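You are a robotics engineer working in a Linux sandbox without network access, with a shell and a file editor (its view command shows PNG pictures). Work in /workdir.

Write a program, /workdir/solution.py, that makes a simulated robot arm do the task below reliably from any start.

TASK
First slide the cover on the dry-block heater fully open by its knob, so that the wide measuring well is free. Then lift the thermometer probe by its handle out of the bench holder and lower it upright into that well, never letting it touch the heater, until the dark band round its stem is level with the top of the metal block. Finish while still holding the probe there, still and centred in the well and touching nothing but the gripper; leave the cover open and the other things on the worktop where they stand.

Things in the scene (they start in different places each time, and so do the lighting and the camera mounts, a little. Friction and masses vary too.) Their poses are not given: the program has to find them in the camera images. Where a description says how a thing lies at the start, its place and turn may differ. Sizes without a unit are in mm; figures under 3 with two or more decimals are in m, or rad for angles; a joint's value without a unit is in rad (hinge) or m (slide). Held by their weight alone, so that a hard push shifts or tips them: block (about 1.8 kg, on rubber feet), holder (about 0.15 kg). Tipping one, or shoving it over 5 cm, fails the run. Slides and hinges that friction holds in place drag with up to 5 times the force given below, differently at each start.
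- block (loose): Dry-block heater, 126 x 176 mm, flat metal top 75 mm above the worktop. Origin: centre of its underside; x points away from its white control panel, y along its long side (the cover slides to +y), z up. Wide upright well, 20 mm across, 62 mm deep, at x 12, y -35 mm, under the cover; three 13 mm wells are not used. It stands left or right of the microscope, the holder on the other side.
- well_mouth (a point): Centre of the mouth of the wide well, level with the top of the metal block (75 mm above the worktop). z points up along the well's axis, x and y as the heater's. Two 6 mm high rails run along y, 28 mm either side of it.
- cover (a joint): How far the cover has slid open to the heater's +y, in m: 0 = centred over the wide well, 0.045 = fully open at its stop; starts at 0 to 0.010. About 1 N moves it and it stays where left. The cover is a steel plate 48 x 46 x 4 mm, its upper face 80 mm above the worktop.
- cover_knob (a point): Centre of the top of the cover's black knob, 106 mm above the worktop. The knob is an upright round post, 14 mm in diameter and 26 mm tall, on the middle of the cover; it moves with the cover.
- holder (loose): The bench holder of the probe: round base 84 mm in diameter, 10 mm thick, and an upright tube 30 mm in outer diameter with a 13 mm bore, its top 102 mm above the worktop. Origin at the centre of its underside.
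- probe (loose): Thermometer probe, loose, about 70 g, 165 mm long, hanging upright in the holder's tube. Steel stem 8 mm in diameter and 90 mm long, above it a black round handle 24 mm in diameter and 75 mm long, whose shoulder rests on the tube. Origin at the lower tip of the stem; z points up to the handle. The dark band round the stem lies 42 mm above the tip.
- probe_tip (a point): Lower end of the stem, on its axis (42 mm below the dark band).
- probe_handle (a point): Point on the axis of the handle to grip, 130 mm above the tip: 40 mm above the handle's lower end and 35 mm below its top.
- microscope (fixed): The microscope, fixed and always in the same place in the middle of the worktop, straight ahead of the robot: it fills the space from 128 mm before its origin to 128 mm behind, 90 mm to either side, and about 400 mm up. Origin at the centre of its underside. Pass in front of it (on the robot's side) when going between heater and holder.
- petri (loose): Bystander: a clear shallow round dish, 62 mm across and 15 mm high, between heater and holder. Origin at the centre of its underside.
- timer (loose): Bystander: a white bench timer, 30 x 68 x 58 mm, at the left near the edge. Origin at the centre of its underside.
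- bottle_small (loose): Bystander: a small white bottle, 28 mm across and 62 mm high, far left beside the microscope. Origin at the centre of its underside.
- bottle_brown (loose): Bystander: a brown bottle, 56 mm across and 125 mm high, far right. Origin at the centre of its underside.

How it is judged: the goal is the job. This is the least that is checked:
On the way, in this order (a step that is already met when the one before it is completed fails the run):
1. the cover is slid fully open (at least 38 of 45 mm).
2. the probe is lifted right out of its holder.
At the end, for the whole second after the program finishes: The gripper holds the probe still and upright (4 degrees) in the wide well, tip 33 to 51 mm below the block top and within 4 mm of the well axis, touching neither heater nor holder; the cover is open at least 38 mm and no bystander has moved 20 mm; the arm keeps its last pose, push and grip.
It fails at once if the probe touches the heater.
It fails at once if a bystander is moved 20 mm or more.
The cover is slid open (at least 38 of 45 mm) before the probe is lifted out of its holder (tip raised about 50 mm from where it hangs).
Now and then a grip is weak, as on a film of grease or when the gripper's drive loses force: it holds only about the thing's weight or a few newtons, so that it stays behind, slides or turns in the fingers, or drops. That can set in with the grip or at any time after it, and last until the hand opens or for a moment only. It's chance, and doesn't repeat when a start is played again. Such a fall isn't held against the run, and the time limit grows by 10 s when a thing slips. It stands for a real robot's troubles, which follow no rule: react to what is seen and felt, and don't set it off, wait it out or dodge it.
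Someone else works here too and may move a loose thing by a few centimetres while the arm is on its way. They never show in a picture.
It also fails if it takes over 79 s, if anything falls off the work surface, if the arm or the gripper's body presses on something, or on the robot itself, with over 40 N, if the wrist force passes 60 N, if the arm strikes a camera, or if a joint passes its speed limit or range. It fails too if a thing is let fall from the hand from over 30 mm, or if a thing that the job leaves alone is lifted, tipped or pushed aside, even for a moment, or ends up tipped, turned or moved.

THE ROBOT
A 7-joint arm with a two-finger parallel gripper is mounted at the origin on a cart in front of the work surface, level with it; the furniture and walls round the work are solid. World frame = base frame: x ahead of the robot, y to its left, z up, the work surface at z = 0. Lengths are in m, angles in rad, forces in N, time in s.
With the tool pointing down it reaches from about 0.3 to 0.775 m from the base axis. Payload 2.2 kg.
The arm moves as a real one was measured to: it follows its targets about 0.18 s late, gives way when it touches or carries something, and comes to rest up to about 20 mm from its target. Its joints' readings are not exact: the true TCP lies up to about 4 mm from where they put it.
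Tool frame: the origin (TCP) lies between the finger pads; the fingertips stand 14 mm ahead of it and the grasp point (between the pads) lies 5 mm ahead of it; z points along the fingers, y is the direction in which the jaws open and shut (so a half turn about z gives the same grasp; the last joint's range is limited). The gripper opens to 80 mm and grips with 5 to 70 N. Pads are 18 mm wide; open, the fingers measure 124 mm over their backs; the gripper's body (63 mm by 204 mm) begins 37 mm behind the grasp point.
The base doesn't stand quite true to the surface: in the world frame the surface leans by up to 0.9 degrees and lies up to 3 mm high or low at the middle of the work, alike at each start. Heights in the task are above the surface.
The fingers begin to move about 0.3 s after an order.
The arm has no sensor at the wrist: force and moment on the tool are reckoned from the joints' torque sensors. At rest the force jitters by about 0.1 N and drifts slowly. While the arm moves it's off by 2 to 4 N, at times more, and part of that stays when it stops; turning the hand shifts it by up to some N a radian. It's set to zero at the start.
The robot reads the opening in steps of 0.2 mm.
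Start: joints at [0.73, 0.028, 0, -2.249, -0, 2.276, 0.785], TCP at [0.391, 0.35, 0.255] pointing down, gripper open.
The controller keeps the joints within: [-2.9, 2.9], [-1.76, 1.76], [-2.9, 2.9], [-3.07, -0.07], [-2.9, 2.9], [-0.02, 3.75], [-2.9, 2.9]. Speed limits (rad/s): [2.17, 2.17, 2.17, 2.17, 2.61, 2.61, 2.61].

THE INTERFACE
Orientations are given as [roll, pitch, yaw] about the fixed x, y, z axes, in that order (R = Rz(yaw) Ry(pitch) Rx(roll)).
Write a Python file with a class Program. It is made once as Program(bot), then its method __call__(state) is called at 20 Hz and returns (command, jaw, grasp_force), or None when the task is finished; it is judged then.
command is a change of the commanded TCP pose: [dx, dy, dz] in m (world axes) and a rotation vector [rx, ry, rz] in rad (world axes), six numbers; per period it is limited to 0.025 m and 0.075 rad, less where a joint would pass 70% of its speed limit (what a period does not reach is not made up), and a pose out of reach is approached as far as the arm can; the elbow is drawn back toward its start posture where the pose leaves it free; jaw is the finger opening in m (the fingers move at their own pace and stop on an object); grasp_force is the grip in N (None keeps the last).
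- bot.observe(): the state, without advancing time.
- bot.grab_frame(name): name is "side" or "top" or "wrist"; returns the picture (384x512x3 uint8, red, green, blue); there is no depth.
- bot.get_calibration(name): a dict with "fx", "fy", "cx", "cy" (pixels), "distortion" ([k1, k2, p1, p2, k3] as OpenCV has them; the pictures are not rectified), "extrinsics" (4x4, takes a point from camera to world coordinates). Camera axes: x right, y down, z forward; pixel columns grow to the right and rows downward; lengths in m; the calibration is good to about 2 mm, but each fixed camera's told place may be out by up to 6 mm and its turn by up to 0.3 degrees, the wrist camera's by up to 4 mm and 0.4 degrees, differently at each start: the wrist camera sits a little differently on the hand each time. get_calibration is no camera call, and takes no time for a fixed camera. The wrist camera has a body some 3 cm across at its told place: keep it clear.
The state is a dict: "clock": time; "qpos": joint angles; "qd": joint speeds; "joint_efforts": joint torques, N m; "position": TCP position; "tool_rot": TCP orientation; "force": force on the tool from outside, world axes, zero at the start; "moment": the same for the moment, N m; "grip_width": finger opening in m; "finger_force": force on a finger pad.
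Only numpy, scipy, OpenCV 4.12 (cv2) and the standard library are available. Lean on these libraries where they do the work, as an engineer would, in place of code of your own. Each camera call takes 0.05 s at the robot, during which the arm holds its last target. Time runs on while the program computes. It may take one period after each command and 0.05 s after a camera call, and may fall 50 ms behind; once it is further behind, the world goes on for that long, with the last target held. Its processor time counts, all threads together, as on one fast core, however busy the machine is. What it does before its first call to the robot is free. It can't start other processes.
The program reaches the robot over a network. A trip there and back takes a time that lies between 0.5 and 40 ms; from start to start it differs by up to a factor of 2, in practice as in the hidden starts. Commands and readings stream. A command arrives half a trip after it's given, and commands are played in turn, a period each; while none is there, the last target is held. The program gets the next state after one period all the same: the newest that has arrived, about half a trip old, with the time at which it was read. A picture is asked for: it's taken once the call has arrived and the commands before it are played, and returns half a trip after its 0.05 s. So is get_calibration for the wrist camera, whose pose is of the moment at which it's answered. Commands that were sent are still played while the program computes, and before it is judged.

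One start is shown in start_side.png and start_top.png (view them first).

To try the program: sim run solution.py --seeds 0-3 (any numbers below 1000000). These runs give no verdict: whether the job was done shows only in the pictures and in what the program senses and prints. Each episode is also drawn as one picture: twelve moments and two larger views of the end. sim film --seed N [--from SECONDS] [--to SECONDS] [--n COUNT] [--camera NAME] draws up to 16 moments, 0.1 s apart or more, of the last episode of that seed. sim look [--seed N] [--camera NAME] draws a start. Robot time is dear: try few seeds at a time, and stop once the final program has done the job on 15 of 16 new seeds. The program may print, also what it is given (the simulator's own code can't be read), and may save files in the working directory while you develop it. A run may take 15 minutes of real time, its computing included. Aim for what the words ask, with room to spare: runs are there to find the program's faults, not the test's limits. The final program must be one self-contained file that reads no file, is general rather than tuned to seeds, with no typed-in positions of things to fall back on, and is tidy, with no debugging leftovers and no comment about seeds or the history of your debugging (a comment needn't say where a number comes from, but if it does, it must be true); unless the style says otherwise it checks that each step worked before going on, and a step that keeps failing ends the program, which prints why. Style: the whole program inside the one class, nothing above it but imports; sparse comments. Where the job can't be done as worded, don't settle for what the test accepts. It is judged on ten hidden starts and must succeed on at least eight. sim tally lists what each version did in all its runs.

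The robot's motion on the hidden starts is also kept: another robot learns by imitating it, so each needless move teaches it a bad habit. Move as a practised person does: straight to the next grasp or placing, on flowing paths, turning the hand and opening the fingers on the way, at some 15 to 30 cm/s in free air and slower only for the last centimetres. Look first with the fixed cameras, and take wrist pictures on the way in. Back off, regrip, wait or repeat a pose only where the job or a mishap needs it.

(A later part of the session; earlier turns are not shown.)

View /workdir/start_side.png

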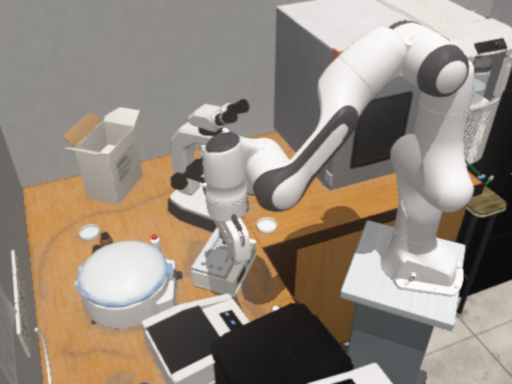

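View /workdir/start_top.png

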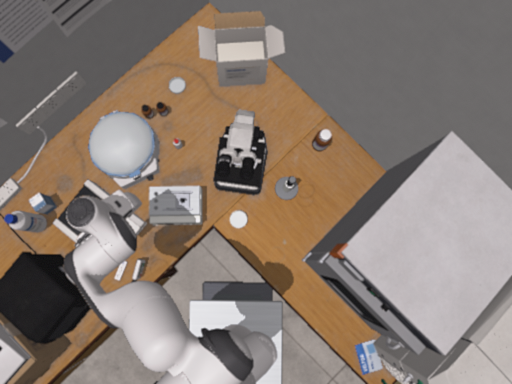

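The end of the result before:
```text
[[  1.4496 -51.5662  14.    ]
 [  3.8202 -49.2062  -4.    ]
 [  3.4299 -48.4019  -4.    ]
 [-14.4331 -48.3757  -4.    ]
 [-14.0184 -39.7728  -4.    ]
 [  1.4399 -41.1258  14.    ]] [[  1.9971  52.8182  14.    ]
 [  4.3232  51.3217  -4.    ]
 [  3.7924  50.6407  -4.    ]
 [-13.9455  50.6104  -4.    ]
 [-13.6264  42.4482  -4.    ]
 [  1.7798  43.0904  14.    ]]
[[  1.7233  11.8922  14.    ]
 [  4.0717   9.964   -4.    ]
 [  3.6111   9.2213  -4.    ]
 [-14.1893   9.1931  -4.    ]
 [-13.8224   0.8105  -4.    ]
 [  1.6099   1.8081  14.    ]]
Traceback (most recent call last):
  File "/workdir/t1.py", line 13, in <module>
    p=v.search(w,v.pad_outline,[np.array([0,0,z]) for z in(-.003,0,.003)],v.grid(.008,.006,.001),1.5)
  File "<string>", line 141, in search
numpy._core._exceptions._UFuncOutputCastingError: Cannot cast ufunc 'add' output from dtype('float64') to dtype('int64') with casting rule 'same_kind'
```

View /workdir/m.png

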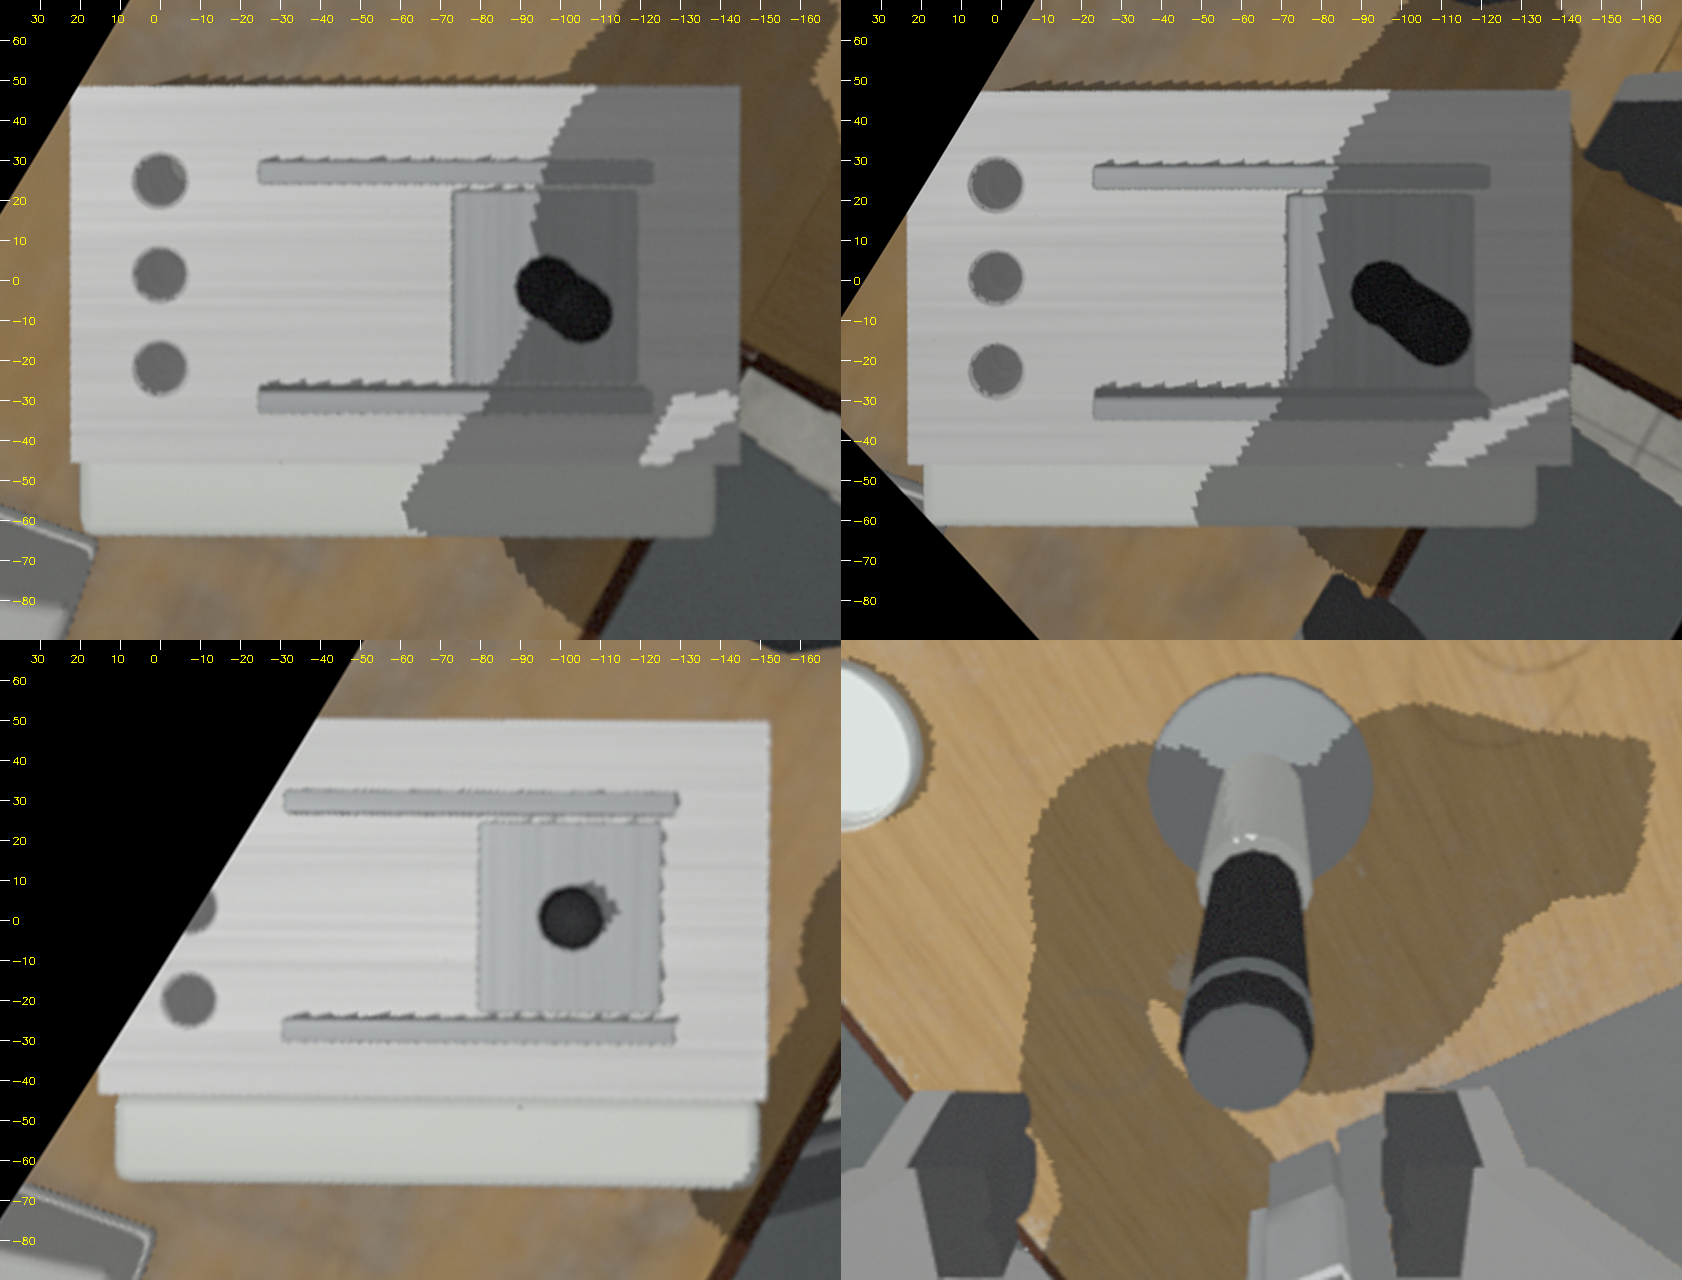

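```bash
cd /workdir; sed -i 's/np.array(\[0,0,z\])/np.array([0.,0,z])/' t1.py; OMP_NUM_THREADS=1 python3 t1.py
```

View /workdir/m.png

```text
[[  1.4496 -51.5662  14.    ]
 [  3.8202 -49.2062  -4.    ]
 [  3.4299 -48.4019  -4.    ]
 [-14.4331 -48.3757  -4.    ]
 [-14.0184 -39.7728  -4.    ]
 [  1.4399 -41.1258  14.    ]] [[  1.9971  52.8182  14.    ]
 [  4.3232  51.3217  -4.    ]
 [  3.7924  50.6407  -4.    ]
 [-13.9455  50.6104  -4.    ]
 [-13.6264  42.4482  -4.    ]
 [  1.7798  43.0904  14.    ]]
[[  1.7233  11.8922  14.    ]
 [  4.0717   9.964   -4.    ]
 [  3.6111   9.2213  -4.    ]
 [-14.1893   9.1931  -4.    ]
 [-13.8224   0.8105  -4.    ]
 [  1.6099   1.8081  14.    ]]
0 [ 0.0406  1.0402 -0.0704] 0.828125 0.016
1 [ 0.5781 -3.1746  0.5525] 0.875 0.013
2 [-0.6554  0.0228  1.7589] 0.703125 0.012
3 [ 2.4764 -0.1973 -0.4058] 0.984375 0.012
4 [ 2.6824 -0.357   4.5454] 0.90625 0.012
5 [4.9081 0.5392 3.3003] 0.828125 0.012
6 [ 2.2324  0.8682 -1.6943] 0.765625 0.012
7 [ 2.0207 -1.6359  0.4494] 0.96875 0.012
8 [ 1.348  -1.9865  0.495 ] 0.84375 0.013
9 [2.1062 1.185  0.2663] 0.875 0.012
10 [-0.4645 -2.9335  3.1554] 0.984375 0.012
11 [-0.9429  0.5562  2.634 ] 0.78125 0.012
12 [ 3.6542 -0.6299 -1.2131] 0.890625 0.012
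13 [ 2.106   1.5305 -0.4043] 0.765625 0.012
14 [0.3559 0.6265 0.4522] 0.921875 0.012
15 [ 3.1231 -4.0778 -1.2503] 0.859375 0.012
16 [ 0.2379 -1.1827 -0.9724] 0.84375 0.012
17 [ 4.8842 -1.2082 -1.006 ] 0.75 0.013
18 [-0.0358  0.159  -1.5973] 0.828125 0.012
19 [ 1.1684 -2.5406  1.269 ] 0.84375 0.012
20 [ 2.513  -0.1665 -0.3555] 0.859375 0.013
21 [ 3.4276 -0.4426  0.4988] 0.8125 0.012
22 [0.3607 0.0438 2.6042] 0.984375 0.012
23 [ 1.844  -0.1182 -2.0338] 0.71875 0.013
24 [ 4.9513 -3.478   2.8935] 0.96875 0.012
25 [ 0.1918 -2.8282  0.6716] 0.78125 0.012
26 [-0.6711 -1.1844  0.0113] 0.6875 0.013
27 [2.0064 1.8453 2.8514] 0.984375 0.012
28 [ 3.5125 -2.294   3.0511] 0.921875 0.012
29 [-0.0852  0.0081 -0.7971] 0.8125 0.012
30 [-0.573  -0.209   2.7319] 0.78125 0.012
31 [4.4662 2.3631 1.2503] 0.734375 0.012
32 [ 2.7915 -0.8623 -0.4501] 0.8125 0.012
33 [ 5.9046 -0.245   2.235 ] 0.75 0.012
34 [-0.381  -2.2218  0.7793] 0.875 0.012
35 [-0.6691  0.4786  3.816 ] 0.953125 0.012
36 [2.1001 1.1569 3.2124] 0.984375 0.012
37 [ 0.6384 -1.5406  3.915 ] 0.875 0.013
38 [0.5078 0.3178 0.0305] 0.78125 0.012
39 [3.6313 1.378  1.4012] 0.953125 0.012
[ 1.7073 -0.5349  0.9645] [1.842  1.5385 1.7529]
0 [ 0.4819  0.1645  0.0755 -0.3056  0.0007] 0.83 [ 0.4471 -0.173   0.    ] 0.84 0.43
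1 [ 0.56   -0.3049  0.0753  0.2724  0.0071] 0.82 [0.4633 0.1691 0.0001] 0.82 0.41
2 [ 0.4718  0.1718  0.0753 -0.2242  0.0063] 0.92 [ 0.5313 -0.2065 -0.0001] 0.78 0.4
3 [ 0.5425 -0.308   0.0753  0.0557  0.0056] 0.86 [ 0.5082  0.1582 -0.0001] 0.75 0.41
4 [ 0.4721  0.2028  0.0752 -0.2337  0.0052] 0.86 [ 0.5692 -0.1971 -0.0001] 0.88 0.43
5 [ 0.5412 -0.234   0.0752 -0.1098  0.0095] 0.87 [ 0.5576  0.183  -0.0002] 0.69 0.42
6 [ 0.5058  0.1815  0.0752 -0.1153  0.0085] 0.89 [ 0.6174 -0.2394 -0.0002] 0.84 0.4
7 [ 0.5739 -0.2755  0.0754 -0.1646  0.0039] 0.85 [ 0.4233  0.2467 -0.0001] 0.76 0.4
8 [0.4725 0.1914 0.0754 0.1601 0.0027] 0.87 [ 0.4611 -0.1025 -0.    ] 0.8 0.4
9 [ 0.4633 -0.2939  0.0752  0.1438  0.0077] 0.85 [ 0.4713  0.2292 -0.0002] 0.75 0.41
10 [ 0.4907  0.1768  0.0752 -0.1972  0.0067] 0.92 [ 0.4617 -0.1612 -0.0001] 0.8 0.41
11 [ 0.4705  0.171   0.0754 -0.2998  0.0025] 0.89 [ 0.4242 -0.2644 -0.    ] 0.79 0.41
12 [ 0.522  -0.2304  0.0752 -0.2265  0.0039] 0.88 [ 0.4392  0.1849 -0.0001] 0.86 0.41
13 [ 0.582  -0.2481  0.0753 -0.1372  0.0036] 0.73 [ 0.565   0.2021 -0.0002] 0.88 0.41
14 [ 0.5786 -0.2437  0.0753  0.2427  0.0076] 0.95 [ 0.5102  0.1671 -0.0001] 0.72 0.41
15 [ 0.4895  0.1956  0.0751 -0.2864  0.0075] 0.88 [ 0.4061 -0.2858 -0.0001] 0.65 0.42
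16 [ 0.6075 -0.2907  0.0752 -0.0906  0.007 ] 0.88 [ 0.5235  0.2515 -0.0002] 0.82 0.4
17 [ 0.511   0.1734  0.0752 -0.0896  0.0068] 0.83 [ 0.488  -0.2644 -0.    ] 0.88 0.41
18 [ 0.523  -0.2608  0.0752 -0.2366  0.0084] 0.86 [ 0.4434  0.1917 -0.0001] 0.76 0.43
19 [ 0.5591 -0.2314  0.0753 -0.2515  0.0067] 0.89 [ 0.5159  0.2447 -0.0002] 0.8 0.41
20 [ 0.4771 -0.2108  0.0753  0.017   0.0028] 0.95 [ 0.5338  0.1796 -0.0001] 0.81 0.41
21 [ 0.4813  0.2072  0.0753 -0.2917  0.0037] 0.92 [ 0.4755 -0.1847 -0.0001] 0.9 0.42
22 [ 0.4235 -0.2023  0.0752  0.0711  0.0049] 0.93 [ 0.5169  0.2565 -0.0002] 0.78 0.42
23 [ 0.5073  0.2173  0.0754 -0.2694  0.0037] 0.94 [ 0.4236 -0.2346 -0.0001] 0.68 0.41
24 [ 0.5798 -0.2875  0.0754 -0.026   0.0021] 0.86 [ 0.4907  0.1429 -0.0001] 0.79 0.41
25 [ 0.493   0.1748  0.0752 -0.1123  0.0065] 0.95 [ 0.471  -0.2995 -0.    ] 0.76 0.41
26 [0.4933 0.1822 0.0752 0.1153 0.0052] 0.92 [ 0.5159 -0.1963 -0.0002] 0.8 0.42
27 [ 0.535  -0.2088  0.075  -0.1283  0.0084] 0.89 [ 0.5115  0.1771 -0.0002] 0.86 0.41
28 [ 0.5027 -0.2617  0.0753  0.2603  0.0078] 0.88 [ 0.4966  0.3114 -0.0001] 0.88 0.42
29 [ 0.4595  0.1807  0.0752 -0.1506  0.0073] 0.94 [ 0.5578 -0.2935 -0.0002] 0.85 0.41
30 [0.5041 0.1808 0.0752 0.0321 0.005 ] 0.88 [ 0.4574 -0.2383 -0.0002] 0.85 0.43
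31 [ 0.5237 -0.2224  0.0751 -0.0381  0.0041] 0.92 [ 0.531   0.2664 -0.0001] 0.68 0.43
32 [ 0.4761 -0.244   0.0752 -0.1046  0.0083] 0.87 [ 0.508   0.2524 -0.0002] 0.8 0.42
33 [ 0.5322 -0.251   0.0753 -0.1361  0.0045] 0.86 [ 0.5041  0.2638 -0.0001] 0.71 0.42
34 [ 0.5796 -0.2425  0.0754 -0.1846  0.0036] 0.82 [ 0.4223  0.2193 -0.0001] 0.78 0.42
35 [ 0.4699 -0.2362  0.0754  0.2512  0.004 ] 0.99 [ 0.5306  0.1845 -0.    ] 0.85 0.4
36 [ 0.4686  0.1711  0.0751 -0.0766  0.0082] 0.92 [ 0.4521 -0.2845 -0.0001] 0.7 0.4
37 [ 0.5556 -0.2598  0.0752  0.0898  0.0024] 0.93 [ 0.4262  0.1927 -0.0001] 0.74 0.39
38 [0.4829 0.1729 0.0753 0.0649 0.0053] 0.89 [ 0.3851 -0.2236  0.0001] 0.81 0.41
39 [ 0.5624 -0.277   0.0754 -0.107   0.0032] 0.93 [ 0.3796  0.2282 -0.0002] 0.72 0.4
40 [ 0.4342 -0.2687  0.0754 -0.3135  0.0011] 0.76 [ 0.4248  0.1696 -0.0002] 0.84 0.41
41 [0.4952 0.1807 0.0753 0.1864 0.0046] 0.88 [ 0.4866 -0.2406 -0.0001] 0.88 0.4
42 [0.4928 0.1954 0.0752 0.0762 0.0074] 0.95 [ 0.3919 -0.1194 -0.0001] 0.84 0.39
43 [0.5001 0.1838 0.0754 0.2244 0.0036] 0.87 [ 0.4049 -0.2554 -0.0001] 0.75 0.39
44 [0.5064 0.1666 0.0752 0.2818 0.0083] 0.81 [ 0.4738 -0.282  -0.0001] 0.85 0.4
45 [0.4741 0.1997 0.0753 0.1867 0.0048] 0.92 [ 0.5763 -0.205  -0.0001] 0.91 0.38
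46 [0.5155 0.1723 0.0754 0.0841 0.0012] 0.95 [ 0.5677 -0.3445 -0.0002] 0.84 0.4
47 [ 0.4955  0.1624  0.0752 -0.2213  0.0067] 0.88 [ 0.4994 -0.1881 -0.0001] 0.81 0.38
48 [0.4722 0.1773 0.0753 0.1293 0.0049] 0.88 [ 0.4582 -0.278  -0.0002] 0.85 0.41
49 [0.4798 0.1885 0.0752 0.036  0.0065] 0.95 [ 0.5373 -0.2317 -0.0002] 0.89 0.42
50 [0.5134 0.2076 0.0753 0.2763 0.0032] 0.88 [ 0.4054 -0.2027 -0.0001] 0.88 0.42
51 [ 0.5964 -0.3279  0.0753 -0.1907  0.0063] 0.87 [ 0.4818  0.1802 -0.    ] 0.75 0.4
52 [ 0.4481 -0.1993  0.0753 -0.2999  0.0028] 0.83 [ 0.4636  0.1592 -0.0001] 0.98 0.41
53 [ 0.603  -0.2901  0.0753  0.2246  0.007 ] 0.85 [ 0.4784  0.2142 -0.0001] 0.71 0.4
54 [ 0.5162 -0.2651  0.075   0.0296  0.0034] 0.98 [ 0.3742  0.2445 -0.0001] 0.75 0.4
55 [ 0.5167 -0.309   0.0752 -0.1506  0.004 ] 0.93 [ 0.5142  0.2145 -0.0001] 0.8 0.4
56 [0.4953 0.1868 0.0754 0.1529 0.0024] 0.87 [ 0.496  -0.1355 -0.0001] 0.92 0.41
57 [ 0.4796  0.1724  0.075  -0.1066  0.0084] 0.92 [ 0.4949 -0.2046 -0.    ] 0.79 0.41
58 [ 0.5551 -0.3307  0.075  -0.1907  0.0055] 0.95 [0.4916 0.267  0.    ] 0.86 0.42
59 [ 0.4786 -0.2661  0.0751 -0.0611  0.0053] 0.89 [ 0.394   0.2151 -0.    ] 0.68 0.4
60 [ 0.5743 -0.3503  0.0752  0.2664  0.0058] 0.85 [ 0.5248  0.3055 -0.0001] 0.92 0.4
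61 [ 0.6027 -0.2733  0.0753  0.1367  0.0052] 0.79 [ 0.5023  0.1558 -0.0001] 0.84 0.4
62 [ 0.5087 -0.2919  0.0754 -0.1279  0.0034] 0.88 [ 0.5386  0.2356 -0.0002] 0.82 0.4
63 [ 0.5544 -0.2731  0.0751 -0.0118  0.0052] 0.94 [ 0.4273  0.2072 -0.0001] 0.82 0.39
64 [ 0.5634 -0.2986  0.0754 -0.1168  0.0018] 0.86 [ 0.4101  0.205  -0.0002] 0.78 0.42
65 [ 0.5886 -0.2669  0.0753 -0.1565  0.0053] 0.92 [ 0.4934  0.1437 -0.0001] 0.84 0.4
66 [ 0.4517 -0.23    0.0751  0.0775  0.0071] 0.88 [ 0.5731  0.2322 -0.0001] 0.76 0.41
67 [ 0.4417 -0.2088  0.0752 -0.1387  0.0073] 0.86 [ 0.5214  0.2258 -0.0002] 0.72 0.41
68 [ 0.4712 -0.236   0.0751  0.1192  0.0069] 0.94 [ 0.4679  0.2155 -0.0001] 0.85 0.43
69 [0.4918 0.1959 0.0751 0.1306 0.0073] 0.93 [ 0.4755 -0.1562 -0.0001] 0.89 0.4
70 [0.5221 0.2099 0.0754 0.268  0.0012] 0.81 [ 0.4308 -0.0768 -0.0001] 0.86 0.42
71 [0.5084 0.1935 0.0751 0.0561 0.0069] 0.94 [ 0.5084 -0.1555 -0.0001] 0.89 0.41
72 [ 0.4531 -0.2201  0.0752 -0.2362  0.0061] 0.93 [ 0.5062  0.1809 -0.0001] 0.82 0.41
73 [ 0.5822 -0.2197  0.0751  0.2739  0.0066] 0.94 [ 0.462   0.2901 -0.0001] 0.68 0.4
74 [ 0.4635 -0.2544  0.0752  0.1094  0.0077] 0.77 [ 0.4896  0.1915 -0.0001] 0.81 0.41
75 [0.4767 0.1818 0.0753 0.0967 0.0027] 0.93 [ 0.5449 -0.1844 -0.0001] 0.8 0.39
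76 [ 0.5203 -0.2644  0.0753 -0.1863  0.0052] 0.76 [ 0.5645  0.1664 -0.0001] 0.82 0.41
77 [ 0.4967 -0.2401  0.0751 -0.1045  0.0047] 0.89 [ 0.5472  0.2175 -0.0002] 0.76 0.4
78 [ 0.5344 -0.2804  0.0753  0.1813  0.0061] 0.88 [ 0.4931  0.2692 -0.0002] 0.81 0.41
79 [ 0.5233 -0.2337  0.0755 -0.304   0.0013] 0.92 [ 0.5839  0.2358 -0.0001] 0.79 0.39
```

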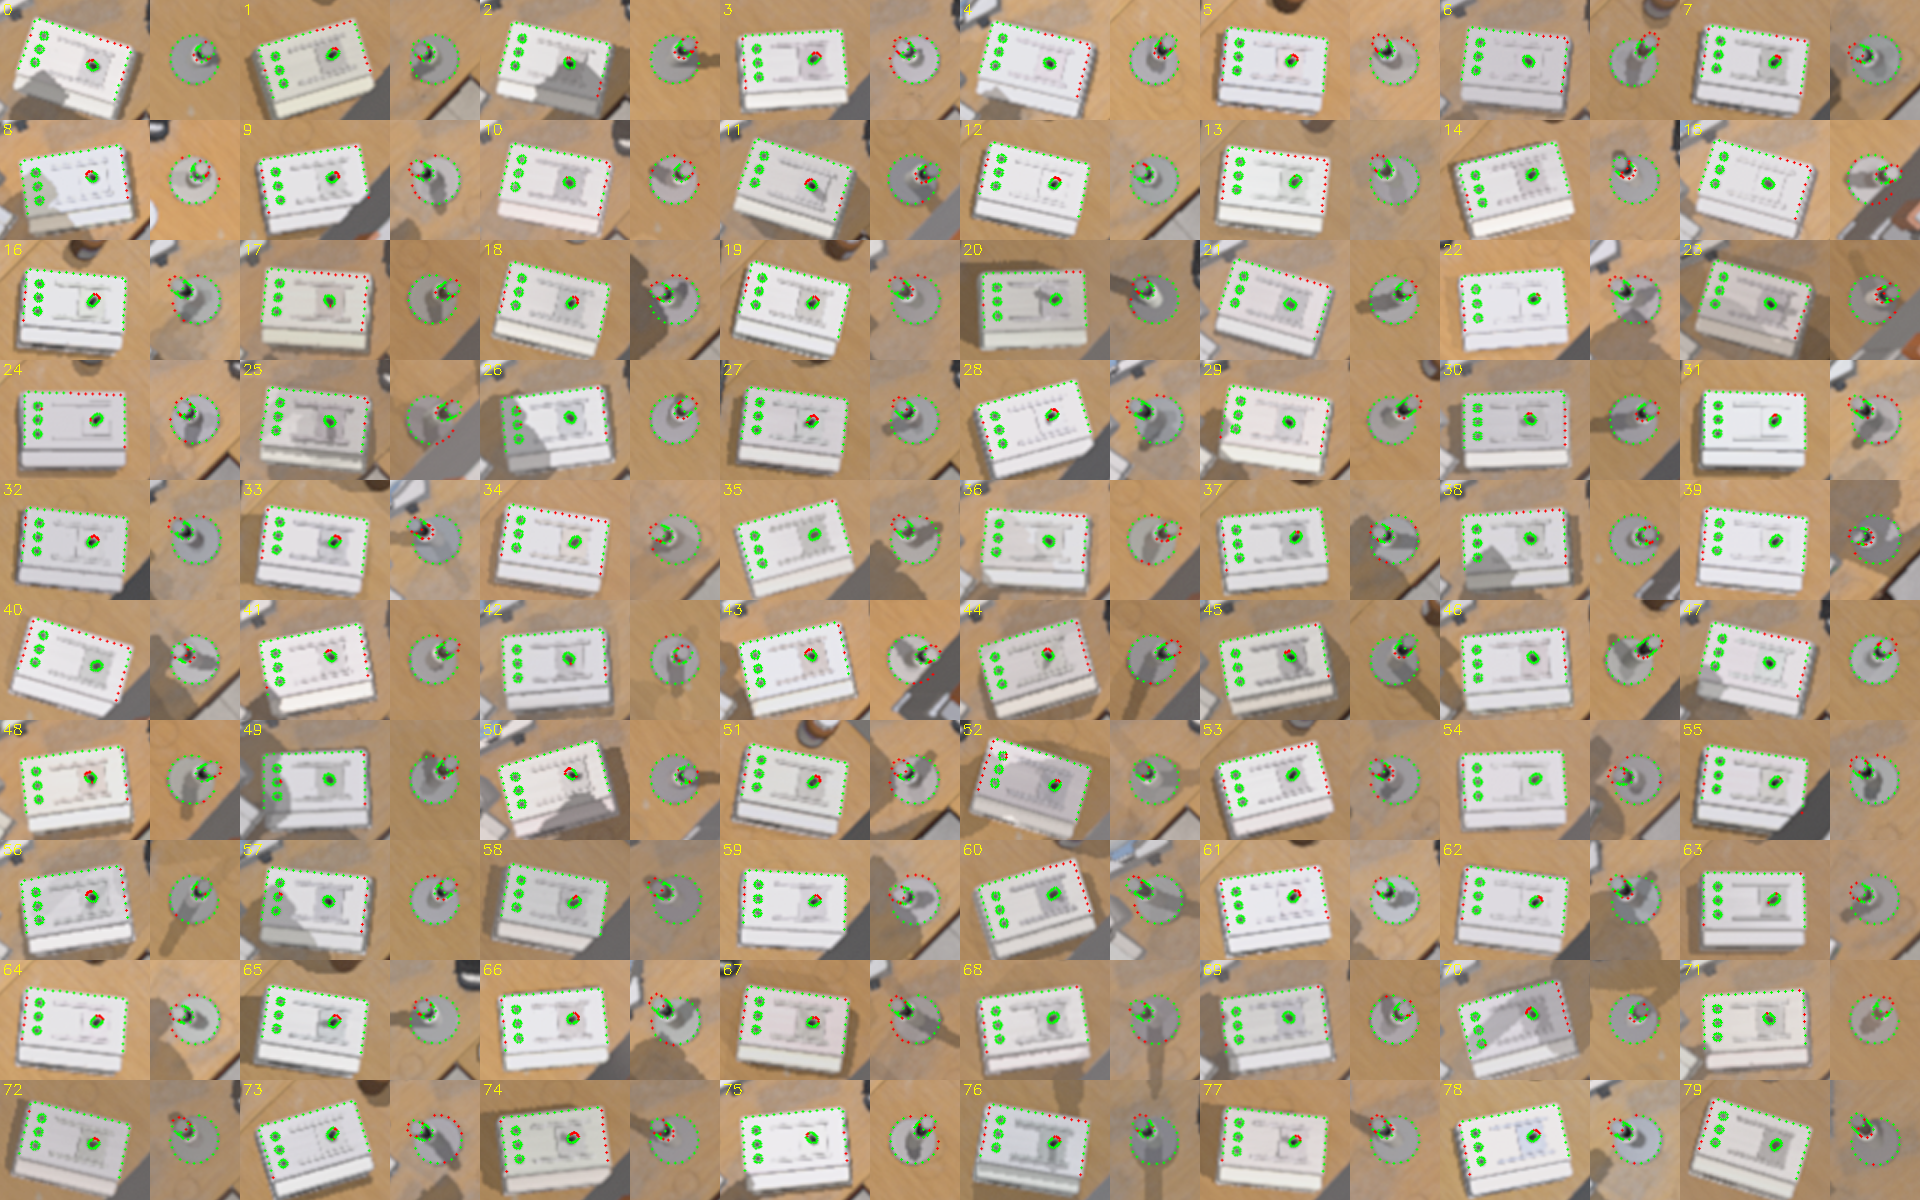

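```bash
cd /workdir; cat >> vt.py <<'E'
V.PAD_EDGES=[((6.9,10.9,13.6),(9.2,9.0,-4),(0,1,0)),((8.7,8.2,-4),(-8.7,8.2,-4),(0,1,0)),((-8.6,8.2,-4),(-8.6,0,-4),(-1,0,0)),((6.9,1,13.6),(6.9,10.9,13.6),(1,0,0))]
E
cat > t2.py <<'E'
from vt import *
from scipy.interpolate import CubicHermiteSpline
log,pics=pickle.load(open('d/ex1.pkl','rb'))
S={s['clock']:s for s in [l[0] for l in log]+[p[3] for p in pics]};ts=sorted(S)
sp=CubicHermiteSpline(ts,[S[t]['qpos'] for t in ts],[S[t]['qd'] for t in ts])
for i in(8,13,19,29,34,0):
    v.state=pics[i][3];w=mk(pics[i][0],cw,MOUNT)
    p=v.search(w,v.pad_outline,[np.array([0.,0,z]) for z in(-.003,0,.003)],v.grid(.008,.006,.001),1.5);f=v.refine(w,v.pad_outline,p,[.004]*3);print(f.pose*1e3,f.share)
M=MOUNT.copy();M[:3,3]-=f.pose
def cam(t):
    p,R,_=fk(sp(t));T=np.eye(4);T[:3,:3]=R;T[:3,3]=p;return T@M
h=np.array([0.4819,0.1645,0.0755,-0.3056,0.0007,0,0]);o=np.array([.447,-.173,0,0,0]);I=[]
for i,(im,c,t0,s1,t2) in enumerate(pics):
    t=s1['clock']-.05;w=mk(im,cw,cam(t));vel=(cam(t+.01)-cam(t-.01))[:3,3]/.02
    if i<21:
        ol=v.heater_outline;p=v.search(w,ol,[h],v.grid(.016,.016,.002),2);f=v.refine(w,ol,p,[.01,.01,.005,.05,.005,.01,.01],p*[1,1,1,1,1,0,0]);h=f.pose
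    else:
        ol=v.holder_outline;p=v.search(w,ol,[o],v.grid(.016,.016,.002),2);f=v.refine(w,ol,p,[.01,.01,.005,.001,.001],p*[1,1,1,0,0]);o=f.pose if f.share>.6 else o
    print(i,(f.pose*1e3).round(1),round(f.share,2),(vel*1e3).round())
    if i in(0,5,8,13,19,22,27,34):I.append(draw(w,ol(f.pose,w.pose[:3,3]),f.matched,2,(500,600)))
mont(I,4)
E
python3 t2.py
```

View /workdir/m.png

```text
[-3.6941  1.2452 -1.7316] 0.859375
[-3.6975  1.2455 -1.7407] 0.859375
[-3.6881  1.248  -1.7277] 0.859375
[-4.108   1.2764 -1.4062] 0.796875
[-4.1383  1.2666 -1.397 ] 0.796875
[-3.7292  1.2394 -1.5812] 0.796875
0 [ 474.8  162.2   85.  -332.5    1.2    2.7   -4. ] 0.69 [ 0. -0.  0.]
1 [ 474.6  162.7   85.7 -332.8    1.5    5.3   -3.8] 0.68 [ 3. -5. -2.]
2 [ 475.   162.    85.4 -334.     1.5    4.1   -2.7] 0.75 [ 38. -66. -25.]
3 [ 476.3  161.4   84.7 -332.1    1.6    3.2   -3.8] 0.67 [  59. -109.  -34.]
4 [ 478.3  161.    83.5 -316.8    2.3   -1.3   -7.3] 0.76 [  57. -122.  -31.]
5 [ 478.1  160.    82.4 -335.6    3.5   -0.2   -3.8] 0.67 [  57. -132.  -27.]
6 [ 479.7  160.1   82.4 -327.5    3.5    0.7   -7.6] 0.65 [  48. -103.  -29.]
7 [ 480.9  159.7   81.2 -321.     3.7   -1.8  -10.2] 0.81 [ 30. -67. -22.]
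8 [ 481.1  160.1   80.5 -319.8    3.4   -1.6   -6.8] 0.8 [-0. -0. -0.]
9 [ 481.1  160.1   80.3 -319.1    3.4   -1.5   -6.3] 0.77 [ 3.  2. -8.]
10 [ 480.9  160.4   79.6 -319.9    3.3   -1.9   -7.3] 0.76 [  1.   0. -65.]
11 [ 480.9  161.    79.2 -317.7    3.6   -2.5   -4.5] 0.7 [  1.   1. -79.]
12 [ 480.7  161.6   79.4 -317.7    3.4   -2.9   -4.6] 0.7 [  2.   1. -50.]
13 [ 480.6  161.7   79.3 -317.1    3.3   -2.7   -4.3] 0.72 [ 0. -0.  0.]
14 [ 480.6  162.    79.2 -318.8    2.9   -3.6   -1.9] 0.62 [0. 0. 0.]
15 [ 480.7  161.9   79.4 -317.2    3.3   -3.8   -6.1] 0.7 [0. 0. 0.]
16 [ 480.3  162.    79.5 -317.8    3.7   -4.6   -6.2] 0.72 [-0.  0. -0.]
17 [ 480.5  161.9   79.3 -316.9    3.5   -2.8   -4.1] 0.7 [ 0. -0. -0.]
18 [ 480.6  161.8   79.4 -317.3    3.4   -2.5   -5.3] 0.74 [ 0. -1. -0.]
19 [ 479.9  156.8   80.  -332.8    2.1   -1.6   -1.7] 0.81 [-19. -32.  10.]
20 [ 481.4  155.7   85.3 -320.4    0.1   -1.    -4.4] 0.79 [  20. -124.  -13.]
21 [ 438.7 -176.3    3.3   -0.1   -0.5] 0.73 [  12. -173.    2.]
22 [ 440.  -176.3    2.8    0.    -0.7] 0.77 [   7. -181.    1.]
23 [ 439.9 -179.9    0.4   -0.1   -1.1] 0.74 [  -5. -166.   -2.]
24 [ 440.8 -179.4   -0.7   -0.3   -1.3] 0.79 [ -12. -105.   -1.]
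25 [ 441.1 -179.8   -1.3   -0.2   -0.9] 0.78 [ -0. -27.   9.]
26 [ 441.3 -180.4   -1.8   -0.4   -0.8] 0.8 [ 19. -73.   2.]
27 [ 441.5 -179.7   -2.6   -0.7   -0.6] 0.84 [ 35. -91. -15.]
28 [ 441.9 -179.4   -3.2   -0.9    0.4] 0.85 [ 28. -60. -14.]
29 [ 442.1 -179.2   -3.    -1.1    0.4] 0.86 [0. 0. 1.]
30 [ 442.1 -179.3   -3.    -1.1    0.5] 0.85 [ 1. -0. -5.]
31 [ 442.3 -179.    -3.    -1.1    0.5] 0.86 [ 11.  -3. -36.]
32 [ 442.5 -178.4   -3.4   -1.     0.4] 0.88 [  8.  -2. -54.]
33 [ 442.8 -177.8   -2.5   -1.2    0.4] 0.84 [  2.  -0. -32.]
34 [ 442.8 -177.7   -2.3   -1.3    0.4] 0.81 [-0. -1.  0.]
```

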